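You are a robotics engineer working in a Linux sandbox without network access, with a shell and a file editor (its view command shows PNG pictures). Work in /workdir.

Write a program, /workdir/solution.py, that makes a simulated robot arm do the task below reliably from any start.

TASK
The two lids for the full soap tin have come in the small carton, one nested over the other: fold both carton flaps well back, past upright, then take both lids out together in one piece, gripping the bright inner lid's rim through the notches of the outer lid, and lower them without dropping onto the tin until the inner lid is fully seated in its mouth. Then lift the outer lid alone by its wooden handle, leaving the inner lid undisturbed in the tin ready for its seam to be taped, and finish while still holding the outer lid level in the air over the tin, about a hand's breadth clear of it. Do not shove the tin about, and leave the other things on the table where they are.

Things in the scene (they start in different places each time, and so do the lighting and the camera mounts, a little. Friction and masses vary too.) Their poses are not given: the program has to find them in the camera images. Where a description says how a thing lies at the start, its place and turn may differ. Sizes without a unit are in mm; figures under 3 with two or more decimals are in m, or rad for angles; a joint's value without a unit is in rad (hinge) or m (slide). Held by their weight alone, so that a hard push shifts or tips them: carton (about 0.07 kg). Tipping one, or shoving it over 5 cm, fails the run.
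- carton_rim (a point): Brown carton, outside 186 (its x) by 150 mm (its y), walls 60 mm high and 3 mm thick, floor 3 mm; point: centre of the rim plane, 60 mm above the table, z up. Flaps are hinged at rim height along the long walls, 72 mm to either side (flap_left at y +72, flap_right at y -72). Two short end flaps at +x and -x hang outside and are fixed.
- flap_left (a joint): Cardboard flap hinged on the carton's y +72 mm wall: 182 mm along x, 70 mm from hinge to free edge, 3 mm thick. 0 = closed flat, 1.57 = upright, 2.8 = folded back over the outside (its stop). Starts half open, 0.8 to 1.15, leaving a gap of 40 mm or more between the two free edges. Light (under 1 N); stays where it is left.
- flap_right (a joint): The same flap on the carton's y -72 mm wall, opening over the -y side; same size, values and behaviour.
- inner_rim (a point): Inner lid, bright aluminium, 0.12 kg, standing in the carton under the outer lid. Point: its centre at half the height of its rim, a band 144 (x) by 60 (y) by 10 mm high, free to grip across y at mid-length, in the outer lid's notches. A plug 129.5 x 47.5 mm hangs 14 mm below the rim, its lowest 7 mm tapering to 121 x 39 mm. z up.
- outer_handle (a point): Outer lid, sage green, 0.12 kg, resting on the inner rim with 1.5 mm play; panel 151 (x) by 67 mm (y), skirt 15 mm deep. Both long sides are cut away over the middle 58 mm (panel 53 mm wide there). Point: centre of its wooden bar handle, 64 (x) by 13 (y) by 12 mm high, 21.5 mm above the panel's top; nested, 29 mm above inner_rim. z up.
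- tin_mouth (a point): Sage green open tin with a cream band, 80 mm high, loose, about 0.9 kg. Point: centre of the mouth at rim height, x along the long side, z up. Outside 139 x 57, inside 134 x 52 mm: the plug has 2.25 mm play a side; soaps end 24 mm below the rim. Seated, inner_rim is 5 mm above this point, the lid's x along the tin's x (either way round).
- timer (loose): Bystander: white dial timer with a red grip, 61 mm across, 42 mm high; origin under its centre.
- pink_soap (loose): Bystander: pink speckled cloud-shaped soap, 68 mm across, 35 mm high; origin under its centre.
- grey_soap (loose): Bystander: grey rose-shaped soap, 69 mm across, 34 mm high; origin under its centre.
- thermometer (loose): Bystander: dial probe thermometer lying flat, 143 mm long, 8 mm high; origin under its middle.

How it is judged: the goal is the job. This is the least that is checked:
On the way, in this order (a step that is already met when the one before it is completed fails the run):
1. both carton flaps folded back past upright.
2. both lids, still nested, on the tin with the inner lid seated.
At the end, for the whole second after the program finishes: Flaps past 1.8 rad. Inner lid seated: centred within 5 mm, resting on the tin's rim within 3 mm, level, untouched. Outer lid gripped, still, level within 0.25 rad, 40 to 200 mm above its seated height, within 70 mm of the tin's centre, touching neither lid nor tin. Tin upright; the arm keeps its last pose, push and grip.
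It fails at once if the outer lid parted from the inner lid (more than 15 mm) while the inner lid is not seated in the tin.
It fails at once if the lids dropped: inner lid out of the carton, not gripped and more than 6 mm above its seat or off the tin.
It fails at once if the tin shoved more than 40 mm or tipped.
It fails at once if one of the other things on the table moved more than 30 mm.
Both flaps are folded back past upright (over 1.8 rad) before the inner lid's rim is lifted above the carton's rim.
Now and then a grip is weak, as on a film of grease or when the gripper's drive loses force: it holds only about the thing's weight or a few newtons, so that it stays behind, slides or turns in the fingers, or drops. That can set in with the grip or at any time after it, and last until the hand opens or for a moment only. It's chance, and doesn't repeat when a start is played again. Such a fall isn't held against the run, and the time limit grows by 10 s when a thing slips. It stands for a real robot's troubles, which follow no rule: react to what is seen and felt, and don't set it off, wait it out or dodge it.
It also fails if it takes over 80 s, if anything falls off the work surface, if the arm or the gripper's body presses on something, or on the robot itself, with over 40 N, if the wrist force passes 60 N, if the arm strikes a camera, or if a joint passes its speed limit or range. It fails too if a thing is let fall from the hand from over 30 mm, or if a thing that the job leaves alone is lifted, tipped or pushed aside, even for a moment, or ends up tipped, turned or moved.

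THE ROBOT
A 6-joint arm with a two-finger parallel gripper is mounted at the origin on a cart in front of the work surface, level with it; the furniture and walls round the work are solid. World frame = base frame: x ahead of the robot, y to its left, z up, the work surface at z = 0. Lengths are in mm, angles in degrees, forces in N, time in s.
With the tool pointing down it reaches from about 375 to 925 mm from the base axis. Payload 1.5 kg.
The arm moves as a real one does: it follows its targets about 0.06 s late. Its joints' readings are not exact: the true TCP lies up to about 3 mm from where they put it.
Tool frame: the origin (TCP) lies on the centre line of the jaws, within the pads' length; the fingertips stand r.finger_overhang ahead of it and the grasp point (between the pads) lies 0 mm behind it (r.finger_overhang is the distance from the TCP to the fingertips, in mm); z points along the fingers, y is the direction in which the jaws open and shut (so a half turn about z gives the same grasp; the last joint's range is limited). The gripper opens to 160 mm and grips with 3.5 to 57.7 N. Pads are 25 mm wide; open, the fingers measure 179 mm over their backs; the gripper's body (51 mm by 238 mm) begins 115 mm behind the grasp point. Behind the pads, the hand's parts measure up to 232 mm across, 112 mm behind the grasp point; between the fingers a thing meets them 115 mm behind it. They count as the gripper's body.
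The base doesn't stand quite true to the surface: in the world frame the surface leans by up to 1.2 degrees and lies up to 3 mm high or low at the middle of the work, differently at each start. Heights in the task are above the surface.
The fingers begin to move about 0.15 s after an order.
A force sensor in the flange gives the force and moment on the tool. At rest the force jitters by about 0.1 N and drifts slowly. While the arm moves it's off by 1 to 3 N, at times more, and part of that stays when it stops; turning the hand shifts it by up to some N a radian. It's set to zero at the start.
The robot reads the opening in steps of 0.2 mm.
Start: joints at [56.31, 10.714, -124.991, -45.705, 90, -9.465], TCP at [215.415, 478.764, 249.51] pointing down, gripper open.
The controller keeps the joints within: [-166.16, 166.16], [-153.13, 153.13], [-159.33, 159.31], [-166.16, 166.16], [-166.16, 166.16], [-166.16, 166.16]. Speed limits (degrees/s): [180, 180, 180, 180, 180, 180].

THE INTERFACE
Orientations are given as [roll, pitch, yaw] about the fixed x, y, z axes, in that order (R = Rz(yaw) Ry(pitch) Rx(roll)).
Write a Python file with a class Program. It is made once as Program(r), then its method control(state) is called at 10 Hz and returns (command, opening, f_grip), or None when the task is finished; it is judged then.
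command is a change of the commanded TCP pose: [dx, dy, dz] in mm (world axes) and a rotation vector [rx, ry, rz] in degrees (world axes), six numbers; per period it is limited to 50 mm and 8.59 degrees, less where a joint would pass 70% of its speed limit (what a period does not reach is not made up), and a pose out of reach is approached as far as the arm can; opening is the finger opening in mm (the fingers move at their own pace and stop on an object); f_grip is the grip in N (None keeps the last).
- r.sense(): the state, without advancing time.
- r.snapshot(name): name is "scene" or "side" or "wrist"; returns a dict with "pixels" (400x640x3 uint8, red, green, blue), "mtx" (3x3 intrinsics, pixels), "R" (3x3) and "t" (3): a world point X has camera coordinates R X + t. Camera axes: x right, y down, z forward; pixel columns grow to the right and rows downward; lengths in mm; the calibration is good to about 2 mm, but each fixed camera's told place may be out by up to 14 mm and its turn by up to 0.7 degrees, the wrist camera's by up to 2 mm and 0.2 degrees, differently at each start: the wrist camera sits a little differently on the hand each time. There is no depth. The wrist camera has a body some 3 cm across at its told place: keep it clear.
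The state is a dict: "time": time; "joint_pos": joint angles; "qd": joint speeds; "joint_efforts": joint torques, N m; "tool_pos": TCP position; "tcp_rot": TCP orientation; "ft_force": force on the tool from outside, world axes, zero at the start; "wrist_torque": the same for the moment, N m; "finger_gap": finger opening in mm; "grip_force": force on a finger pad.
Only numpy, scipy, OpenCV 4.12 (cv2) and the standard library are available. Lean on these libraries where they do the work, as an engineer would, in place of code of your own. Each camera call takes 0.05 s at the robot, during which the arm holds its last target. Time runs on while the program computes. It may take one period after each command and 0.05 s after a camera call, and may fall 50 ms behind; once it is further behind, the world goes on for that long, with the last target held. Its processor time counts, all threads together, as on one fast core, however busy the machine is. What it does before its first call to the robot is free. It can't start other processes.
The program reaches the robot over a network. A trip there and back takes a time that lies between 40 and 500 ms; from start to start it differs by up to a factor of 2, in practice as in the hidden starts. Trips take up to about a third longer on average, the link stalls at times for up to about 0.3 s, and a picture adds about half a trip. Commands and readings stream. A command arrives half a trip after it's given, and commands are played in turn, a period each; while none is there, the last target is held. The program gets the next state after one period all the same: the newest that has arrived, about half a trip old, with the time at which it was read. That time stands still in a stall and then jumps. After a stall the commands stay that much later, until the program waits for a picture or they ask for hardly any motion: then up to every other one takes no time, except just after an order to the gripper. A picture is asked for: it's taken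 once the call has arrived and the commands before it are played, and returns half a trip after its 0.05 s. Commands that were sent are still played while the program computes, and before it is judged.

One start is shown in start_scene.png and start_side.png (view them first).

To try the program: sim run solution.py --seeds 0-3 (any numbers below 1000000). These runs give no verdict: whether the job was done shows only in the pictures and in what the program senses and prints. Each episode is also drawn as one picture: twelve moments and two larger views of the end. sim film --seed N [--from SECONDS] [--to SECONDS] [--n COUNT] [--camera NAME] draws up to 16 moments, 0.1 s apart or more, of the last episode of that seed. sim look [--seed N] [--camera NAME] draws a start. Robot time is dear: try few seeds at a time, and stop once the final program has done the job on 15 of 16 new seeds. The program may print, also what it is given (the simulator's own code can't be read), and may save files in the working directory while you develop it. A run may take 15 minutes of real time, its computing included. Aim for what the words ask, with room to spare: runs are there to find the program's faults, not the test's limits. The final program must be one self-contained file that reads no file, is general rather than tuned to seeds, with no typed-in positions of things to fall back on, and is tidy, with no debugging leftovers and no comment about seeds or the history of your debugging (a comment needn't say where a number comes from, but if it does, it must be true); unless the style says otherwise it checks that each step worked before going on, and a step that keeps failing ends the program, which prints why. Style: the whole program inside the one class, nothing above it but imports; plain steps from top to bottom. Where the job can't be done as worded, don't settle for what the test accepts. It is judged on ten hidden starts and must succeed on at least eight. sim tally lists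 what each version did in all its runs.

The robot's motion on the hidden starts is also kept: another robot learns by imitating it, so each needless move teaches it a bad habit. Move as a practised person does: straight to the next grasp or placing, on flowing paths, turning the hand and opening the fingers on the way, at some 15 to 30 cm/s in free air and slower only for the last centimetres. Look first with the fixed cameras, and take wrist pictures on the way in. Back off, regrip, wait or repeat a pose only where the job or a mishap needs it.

View /workdir/start_scene.png

View /workdir/start_side.png

```bash
cd /workdir; ls -la; sim --help; sim run --help; sim look --help; sim film --help; nproc; python3 -V
```

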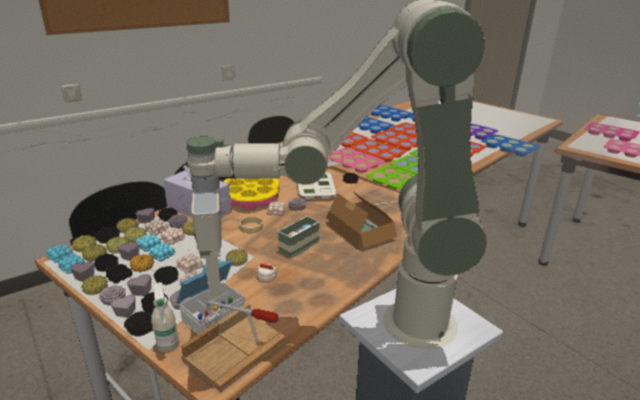

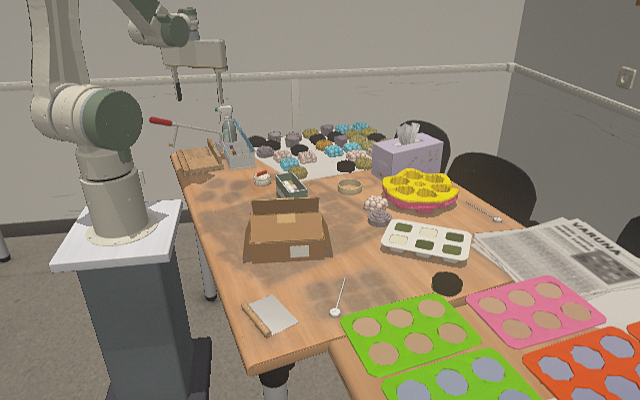

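```text
total 792
drwxr-xr-x  3 agent agent   4096 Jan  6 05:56 .
drwxr-xr-x 23 root  root    4096 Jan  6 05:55 ..
drwxr-xr-x  2 agent agent   4096 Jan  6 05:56 pics
-rw-r--r--  1 agent agent 390990 Jan  1  1970 start_scene.png
-rw-r--r--  1 agent agent 401890 Jan  1  1970 start_side.png
usage: sim [-h] {run,look,film,tally} ...

positional arguments:
  {run,look,film,tally}

options:
  -h, --help            show this help message and exit
usage: sim run [-h] [--seeds SEEDS] [--film] program

positional arguments:
  program

options:
  -h, --help     show this help message and exit
  --seeds SEEDS
  --film
usage: sim look [-h] [--seed SEED] [--camera CAMERA]

options:
  -h, --help       show this help message and exit
  --seed SEED
  --camera CAMERA
usage: sim film [-h] [--seed SEED] [--from START] [--to STOP] [--n N]
                [--camera CAMERA]

options:
  -h, --help       show this help message and exit
  --seed SEED
  --from START
  --to STOP
  --n N
  --camera CAMERA
4
Python 3.13.15
```

```bash
cd /workdir; mkdir -p d; cat > probe.py <<'E'
import numpy as np, cv2, pickle, time, os
class Program:
    def __init__(s,r):
        s.r=r
        print([a for a in dir(r) if not a.startswith('_')], r.finger_overhang)
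        st=r.sense(); print(st)
        d={}
        for n in ('scene','side','wrist'):
            d[n]=r.snapshot(n); print(n,r.sense()['time'],{k:np.round(v,3).tolist() for k,v in d[n].items() if k!='pixels'}, -np.array(d[n]['R']).T@d[n]['t'])
        d['st']=st
        k=len([f for f in os.listdir('d') if f.startswith('p')])
        pickle.dump(d,open('d/p%d_%d.pk'%(k,os.getpid()),'wb'))
    def control(s,st): return None
E
sim run probe.py --seeds 0-1; ls d pics; sim look --seed 2; sim tally
```

```text
seed 0: ran (1.93 s)
  peaks (forces smoothed over 0.04 s; joint_speed as a share of its limit): {'wrist_N': 0.03, 'joint_speed': 0.0}
  printed:
    ['PlanningError', 'finger_overhang', 'sense', 'snapshot'] 11.0
    {'time': 0.0, 'joint_pos': array([  56.31026198,   11.03164568, -124.99278667,  -45.37590076,
             90.00461513,   -9.46852765]), 'qd': array([ 0.01798387, -0.00670903, -0.01213873, -0.02142728, -0.03351013,
           -0.0031834 ]), 'joint_efforts': array([-7.25769697e-02, -3.22105867e+01,  2.14406413e+01, -4.96307186e+00,
           -1.51620765e-02,  6.52411494e-03]), 'tool_pos': array([214.2607193 , 477.06840802, 245.45511276]), 'tcp_rot': array([-179.88875611,    0.63893648,   65.77938378]), 'ft_force': array([0., 0., 0.]), 'wrist_torque': array([-3.39194408e-05, -4.77257368e-04,  2.88697945e-04]), 'grip_force': 0.0, 'finger_gap': 159.852}
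    scene 0.15 {'mtx': [[491.237, 0.0, 318.196], [0.0, 491.237, 205.249], [0.0, 0.0, 1.0]], 'R': [[-0.601, -0.798, -0.035], [-0.361, 0.311, -0.879], [0.713, -0.516, -0.475]], 't': [260.088, 287.873, 1284.239]} [-655.34782741  780.8225651   872.13670784]
    side 0.3667 {'mtx': [[456.733, 0.0, 325.436], [0.0, 456.733, 197.932], [0.0, 0.0, 1.0]], 'R': [[0.987, -0.158, -0.029], [-0.097, -0.442, -0.892], [0.128, 0.883, -0.452]], 't': [-575.779, 90.15, 1341.949]} [  404.87400829 -1236.23037866   669.54253963]
    wrist 0.5583 {'mtx': [[307.637, 0.0, 316.403], [0.0, 307.637, 198.108], [0.0, 0.0, 1.0]], 'R': [[0.911, -0.411, -0.003], [-0.4, -0.887, 0.23], [-0.097, -0.208, -0.973]], 't': [20.522, 478.255, 557.836]} [226.78899307 549.08914261 432.89423104]
seed 1: ran (1.77 s)
  peaks (forces smoothed over 0.04 s; joint_speed as a share of its limit): {'wrist_N': 0.42, 'joint_speed': 0.0}
  printed:
    ['PlanningError', 'finger_overhang', 'sense', 'snapshot'] 11.0
    {'time': 0.0, 'joint_pos': array([  56.31909291,   11.01798615, -125.45425626,  -45.37155449,
             90.0096636 ,   -9.46446679]), 'qd': array([-0.02740565, -0.03026045,  0.04269049, -0.02794108,  0.0334306 ,
            0.03611799]), 'joint_efforts': array([-5.46429074e-01, -3.11270778e+01,  1.97204429e+01, -5.10771721e+00,
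           -2.41046181e-02,  1.51418416e-02]), 'tool_pos': array([211.89794513, 473.70834654, 242.07202322]), 'tcp_rot': array([-179.80945375,    1.08411427,   65.78526962]), 'ft_force': array([0., 0., 0.]), 'wrist_torque': array([0.00553168, 0.00368758, 0.0020844 ]), 'grip_force': 0.0, 'finger_gap': 159.852}
    scene 0.1167 {'mtx': [[491.237, 0.0, 318.196], [0.0, 491.237, 205.249], [0.0, 0.0, 1.0]], 'R': [[-0.574, -0.819, 0.002], [-0.39, 0.271, -0.88], [0.72, -0.506, -0.475]], 't': [306.678, 306.552, 1273.193]} [-621.71179529  812.14095594  873.46865434]
    side 0.275 {'mtx': [[456.733, 0.0, 325.436], [0.0, 456.733, 197.932], [0.0, 0.0, 1.0]], 'R': [[0.989, -0.145, -0.029], [-0.097, -0.488, -0.867], [0.111, 0.861, -0.497]], 't': [-585.823, 58.479, 1356.528]} [  434.14480616 -1223.77126367   707.58629916]
    wrist 0.4333 {'mtx': [[307.637, 0.0, 316.403], [0.0, 307.637, 198.108], [0.0, 0.0, 1.0]], 'R': [[0.911, -0.411, -0.004], [-0.399, -0.886, 0.238], [-0.102, -0.215, -0.971]], 't': [21.575, 472.202, 557.095]} [225.23381556 546.91170728 428.89714148]
2 run
d:
p0_871.pk
p1_868.pk

pics:
picture: /workdir/pics/look_1.png
version 1, probe.py: 2 runs, on seeds 0-1; peak wrist force 0 N, highest fall 0 mm, largest shift of a thing to be left alone 0 mm
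The program as it stands hasn't run.
```

View /workdir/pics/look_1.png

```bash
cd /workdir; for s in 3 4 5 6 7 8; do sim look --seed $s --camera side; sim look --seed $s --camera scene; done; python3 -c "
import cv2,glob
for f in sorted(glob.glob('pics/*')): print(f,cv2.imread(f).shape)"
```

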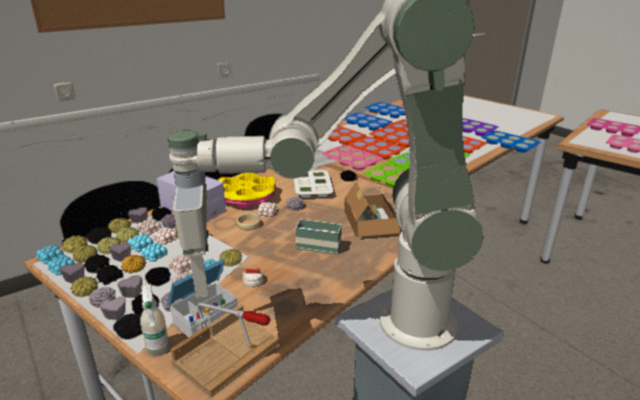

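```text
picture: /workdir/pics/look_2.png
picture: /workdir/pics/look_3.png
picture: /workdir/pics/look_4.png
picture: /workdir/pics/look_5.png
picture: /workdir/pics/look_6.png
picture: /workdir/pics/look_7.png
picture: /workdir/pics/look_8.png
picture: /workdir/pics/look_9.png
picture: /workdir/pics/look_10.png
picture: /workdir/pics/look_11.png
picture: /workdir/pics/look_12.png
picture: /workdir/pics/look_13.png
pics/look_1.png (400, 640, 3)
pics/look_10.png (400, 640, 3)
pics/look_11.png (400, 640, 3)
pics/look_12.png (400, 640, 3)
pics/look_13.png (400, 640, 3)
pics/look_2.png (400, 640, 3)
pics/look_3.png (400, 640, 3)
pics/look_4.png (400, 640, 3)
pics/look_5.png (400, 640, 3)
pics/look_6.png (400, 640, 3)
pics/look_7.png (400, 640, 3)
pics/look_8.png (400, 640, 3)
pics/look_9.png (400, 640, 3)
```

```bash
cd /workdir; python3 -c "
import cv2,numpy as np
rows=[]
for k in range(6):
    a=cv2.imread(f'pics/look_{2+2*k}.png')[140:320,190:450]; b=cv2.imread(f'pics/look_{3+2*k}.png')[140:320,190:450]
    rows.append(cv2.resize(np.hstack([a,b]),None,fx=2,fy=2,interpolation=cv2.INTER_CUBIC))
cv2.imwrite('m.png',np.vstack([np.hstack(rows[i:i+2]) for i in (0,2,4)]))
import pickle,glob
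d=pickle.load(open(sorted(glob.glob('d/p0*'))[0],'rb'))
cv2.imwrite('w.png',d['wrist']['pixels'][:,:,::-1])
"
```

View /workdir/m.png

View /workdir/w.png

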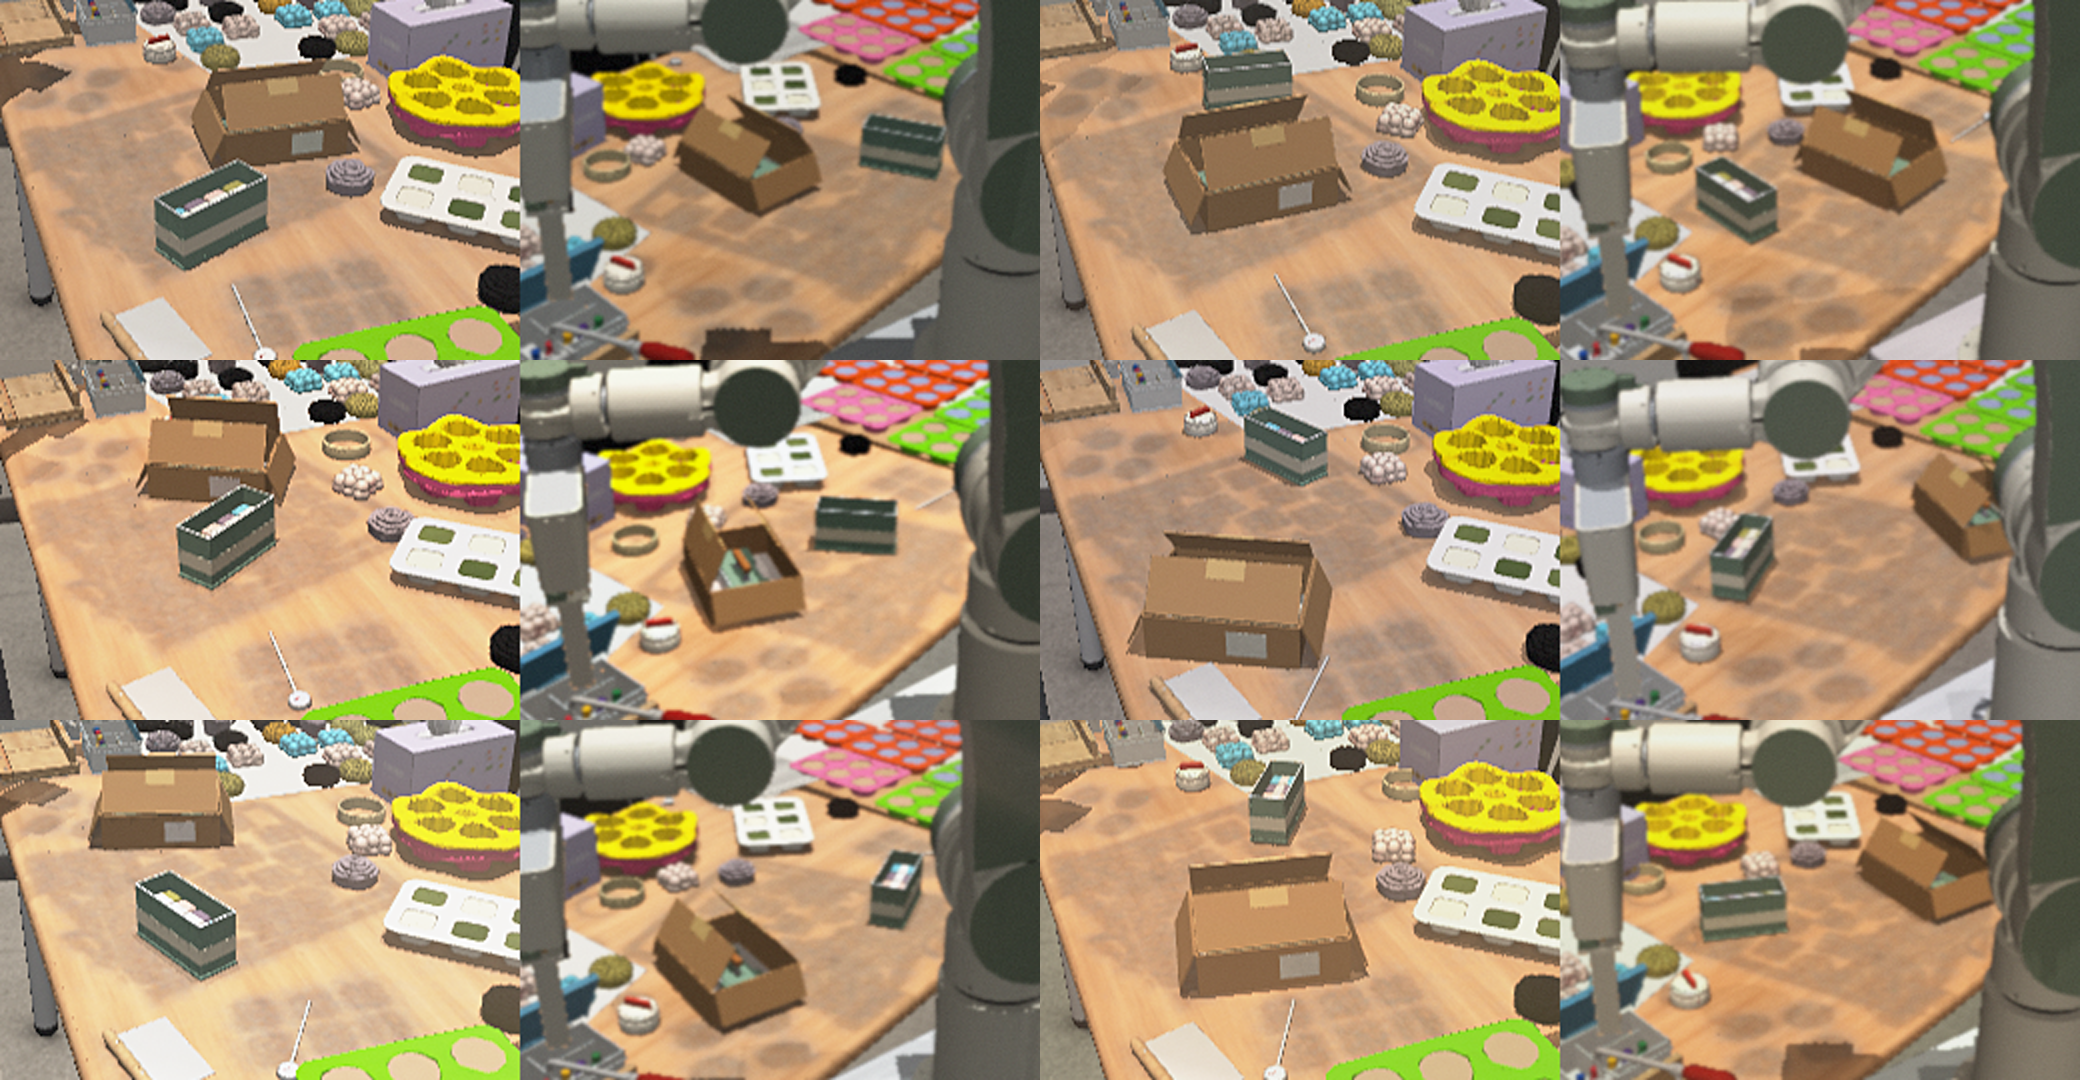

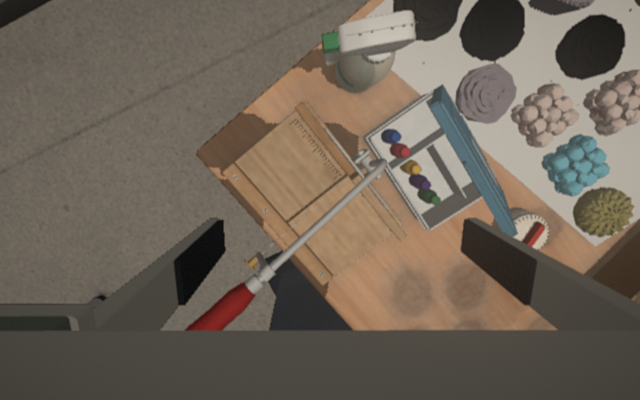

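```bash
cd /workdir; rm d/*; cat > probe.py <<'E'
import numpy as np, cv2, pickle, time, os
class Program:
    def __init__(s,r):
        s.r=r
        s.d={n:r.snapshot(n) for n in ('scene','side','wrist')}
        s.d['log']=[]
        s.g=s.run()
    def run(s):
        N=22
        u=np.linspace(0,1,N+1); p=np.diff(u*u*(3-2*u))
        for k in p: yield ([260*k,-478*k,20*k,0,0,-65.8*k],160 if k==p[0] else 0,10)
        for k in range(8): yield ([0]*6,0,10)
        s.d['w1']=s.r.snapshot('wrist'); s.d['st']=s.r.sense()
        k=len([f for f in os.listdir('d') if f.startswith('p')])
        pickle.dump(s.d,open('d/p%02d.pk'%k,'wb'))
        print(k,s.d['st']['tool_pos'],s.d['st']['tcp_rot'],s.d['st']['ft_force'],s.d['log'][0]['tool_pos'])
    def control(s,st):
        s.d['log'].append(st)
        return next(s.g,None)
E
sim run probe.py --seeds 0-7; ls d pics; python3 -c "
import cv2,numpy as np,pickle,glob
D=[pickle.load(open(f,'rb')) for f in sorted(glob.glob('d/p*'))]
I=[d['w1']['pixels'][:,:,::-1] for d in D]
while len(I)%3: I.append(I[0]*0)
cv2.imwrite('m.png',np.vstack([np.hstack(I[i:i+3]) for i in range(0,len(I),3)]))
np.set_printoptions(precision=2,suppress=True)
for s in D[0]['log']: print(round(s['time'],2),s['tool_pos'],s['tcp_rot'],s['ft_force'],s['finger_gap'],s['grip_force'])
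"
```

View /workdir/m.png

```text
seed 0: ran (5.18 s)
  peaks (forces smoothed over 0.04 s; joint_speed as a share of its limit): {'wrist_N': 2.07, 'joint_speed': 0.29}
  printed:
    1 [475.39238382   0.79505587 269.47860745] [-1.79994234e+02  2.99466629e-03 -2.36789175e-02] [ 5.13642071 -5.05685632 -0.12624524] [214.26038523 477.06830007 245.45108705]
seed 1: ran (4.94 s)
  peaks (forces smoothed over 0.04 s; joint_speed as a share of its limit): {'wrist_N': 4.54, 'joint_speed': 0.29}
  printed:
    0 [475.37063704   0.79921977 269.47926784] [-1.79993977e+02  4.73375940e-03 -2.43528707e-02] [-5.57854788  0.14000153 -0.29191788] [211.82037336 473.55884906 241.91329294]
seed 2: ran (5.29 s)
  peaks (forces smoothed over 0.04 s; joint_speed as a share of its limit): {'wrist_N': 2.35, 'joint_speed': 0.29}
  printed:
    3 [475.39175783   0.80525578 269.4913688 ] [-1.79992178e+02  4.28352042e-03 -2.41404664e-02] [-1.54284736 -1.18299677  0.18995131] [214.56323433 477.49913915 248.32792673]
seed 3: ran (4.96 s)
  peaks (forces smoothed over 0.04 s; joint_speed as a share of its limit): {'wrist_N': 3.44, 'joint_speed': 0.29}
  printed:
    2 [475.40464783   0.76628877 269.50061073] [-1.79995824e+02  1.86798762e-03 -2.78549314e-02] [ 0.09010457 -1.78723246 -0.41864098] [214.38662184 477.02371672 245.44162566]
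seed 4: ran (5.22 s)
  peaks (forces smoothed over 0.04 s; joint_speed as a share of its limit): {'wrist_N': 2.02, 'joint_speed': 0.29}
  printed:
    4 [475.40186537   0.784062   269.50250411] [-1.79996649e+02  1.25032531e-03 -2.45347657e-02] [0.18113073 3.91619843 0.13515675] [212.17490225 474.02042924 244.74606199]
seed 5: ran (5.27 s)
  peaks (forces smoothed over 0.04 s; joint_speed as a share of its limit): {'wrist_N': 6.55, 'joint_speed': 0.29}
  printed:
    5 [475.38587095   0.82000762 269.4736811 ] [-1.79983997e+02  4.72543379e-03 -2.70054414e-02] [ 2.55567019 -0.99493769 -0.30731097] [214.23611512 477.06637953 245.41495715]
seed 6: ran (5.18 s)
  peaks (forces smoothed over 0.04 s; joint_speed as a share of its limit): {'wrist_N': 5.59, 'joint_speed': 0.29}
  printed:
    6 [475.4119056    0.96575053 269.58650229] [-1.79994613e+02 -1.30916277e-02 -6.07580730e-03] [ 2.44532253 -3.90461541 -0.14180261] [212.13558029 474.04684687 244.73589613]
seed 7: ran (5.0 s)
  peaks (forces smoothed over 0.04 s; joint_speed as a share of its limit): {'wrist_N': 8.32, 'joint_speed': 0.29}
  printed:
    7 [475.39388399   0.77928377 269.51754974] [-1.79992632e+02 -1.60380472e-03 -2.60680081e-02] [-0.41937598 -2.69664959 -0.1909476 ] [212.34181495 474.08983968 244.84875961]
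seed 0 drawn, picture: /workdir/pics/film_10_0.png
seed 1 drawn, picture: /workdir/pics/film_10_1.png
seed 2 drawn, picture: /workdir/pics/film_10_2.png
seed 3 drawn, picture: /workdir/pics/film_10_3.png
seed 4 drawn, picture: /workdir/pics/film_10_4.png
seed 5 drawn, picture: /workdir/pics/film_10_5.png
seed 6 drawn, picture: /workdir/pics/film_10_6.png
seed 7 drawn, picture: /workdir/pics/film_10_7.png
8 run
d:
p00.pk
p01.pk
p02.pk
p03.pk
p04.pk
p05.pk
p06.pk
p07.pk

pics:
film_10_0.png
film_10_1.png
film_10_2.png
film_10_3.png
film_10_4.png
film_10_5.png
film_10_6.png
film_10_7.png
look_1.png
look_10.png
look_11.png
look_12.png
look_13.png
look_2.png
look_3.png
look_4.png
look_5.png
look_6.png
look_7.png
look_8.png
look_9.png
0.43 [211.82 473.56 241.91] [-179.81    1.11   65.79] [-0.34  0.07 -0.48] 159.852 0.0
0.53 [211.84 473.61 241.95] [-179.81    1.1    65.79] [-0.4   0.29 -0.15] 159.852 0.0
0.63 [212.97 472.49 242.65] [-179.82    1.03   65.56] [-0.49  0.21 -1.42] 159.852 0.0
0.74 [218.62 467.2  246.16] [-179.91    0.54   64.51] [-0.32  0.97 -1.  ] 159.852 0.0
0.82 [224.8  457.7  248.07] [-179.95    0.34   63.1 ] [-0.6   0.03 -0.63] 153.15300000000002 0.0
0.93 [234.04 441.74 249.69] [-179.98    0.23   60.85] [-1.23  0.   -1.11] 134.673 0.0
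1.03 [245.93 419.82 250.76] [-179.99    0.22   57.84] [-1.19 -1.22  1.08] 112.959 0.0
1.13 [258.78 396.21 251.96] [-180.      0.2    54.59] [-1.78 -0.08 -0.83] 92.631 0.0
1.23 [273.31 370.03 253.48] [179.99   0.1   50.95] [-1.3   0.01 -0.35] 72.30300000000001 0.0
1.33 [289.07 341.47 255.05] [179.96   0.03  46.95] [ 0.36 -1.39  0.71] 51.975 0.0
1.43 [302.3  316.77 256.23] [-179.91   -0.01   43.5 ] [ 0.09  2.73 -2.38] 31.878000000000004 0.0
1.53 [319.59 284.93 257.57] [179.97  -0.    39.17] [-3.21  0.24 -0.02] 11.549999999999999 0.0
1.63 [337.11 252.55 259.08] [179.97  -0.03  34.68] [-3.75  0.85 -1.58] 1.3860000000000001 0.0
1.73 [354.86 220.09 260.6 ] [179.97  -0.06  30.18] [-3.42  0.55 -1.12] 0.462 0.0
1.83 [371.99 187.8  261.64] [179.98  -0.03  25.73] [-3.14  0.69  2.25] 0.462 0.0
1.93 [388.27 156.35 262.62] [179.99   0.03  21.39] [-2.29  0.94 -0.9 ] 0.462 0.0
2.03 [404.91 126.46 264.31] [179.98  -0.04  17.24] [-4.13  0.97 -0.3 ] 0.462 0.0
2.13 [420.08  98.43 265.37] [179.99  -0.02  13.37] [-5.8   2.09 -0.74] 0.462 0.0
2.23 [433.94  72.77 266.29] [179.98   0.01   9.87] [-2.16  0.68 -1.05] 0.462 0.0
2.33 [446.19  50.13 267.07] [179.98   0.04   6.76] [-4.4  -0.16  0.21] 0.462 0.0
2.44 [457.31  29.67 267.82] [179.99   0.05   3.94] [-5.51 -0.48 -0.16] 0.462 0.0
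2.53 [464.7   16.01 268.28] [179.97   0.07   2.07] [-5.42  0.41 -0.08] 0.462 0.0
2.63 [470.99   5.83 268.92] [179.96   0.05   0.69] [-4.75 -0.49  0.21] 0.462 0.0
2.73 [474.36   1.01 269.26] [179.96   0.03   0.04] [-5.25 -0.71 -0.19] 0.462 0.0
2.83 [474.86   0.63 269.2 ] [-179.99    0.04   -0.05] [-5.24  0.16 -0.48] 0.462 0.0
2.93 [474.89   0.59 269.23] [-180.      0.04   -0.06] [-5.57 -0.31 -0.18] 0.462 0.0
3.02 [474.92   0.73 269.3 ] [-179.99    0.03   -0.04] [-5.46 -0.26 -0.2 ] 0.462 0.0
3.14 [475.19   0.75 269.58] [-179.99   -0.01   -0.04] [-5.48  0.05 -0.33] 0.462 0.0
3.23 [475.32   0.78 269.64] [-180.     -0.01   -0.03] [-5.34  0.1  -0.46] 0.462 0.0
3.34 [475.32   0.79 269.54] [-179.99   -0.     -0.03] [-5.52  0.16 -0.48] 0.462 0.0
3.43 [475.35   0.78 269.51] [-179.99    0.     -0.03] [-5.66  0.02 -0.31] 0.462 0.0
```

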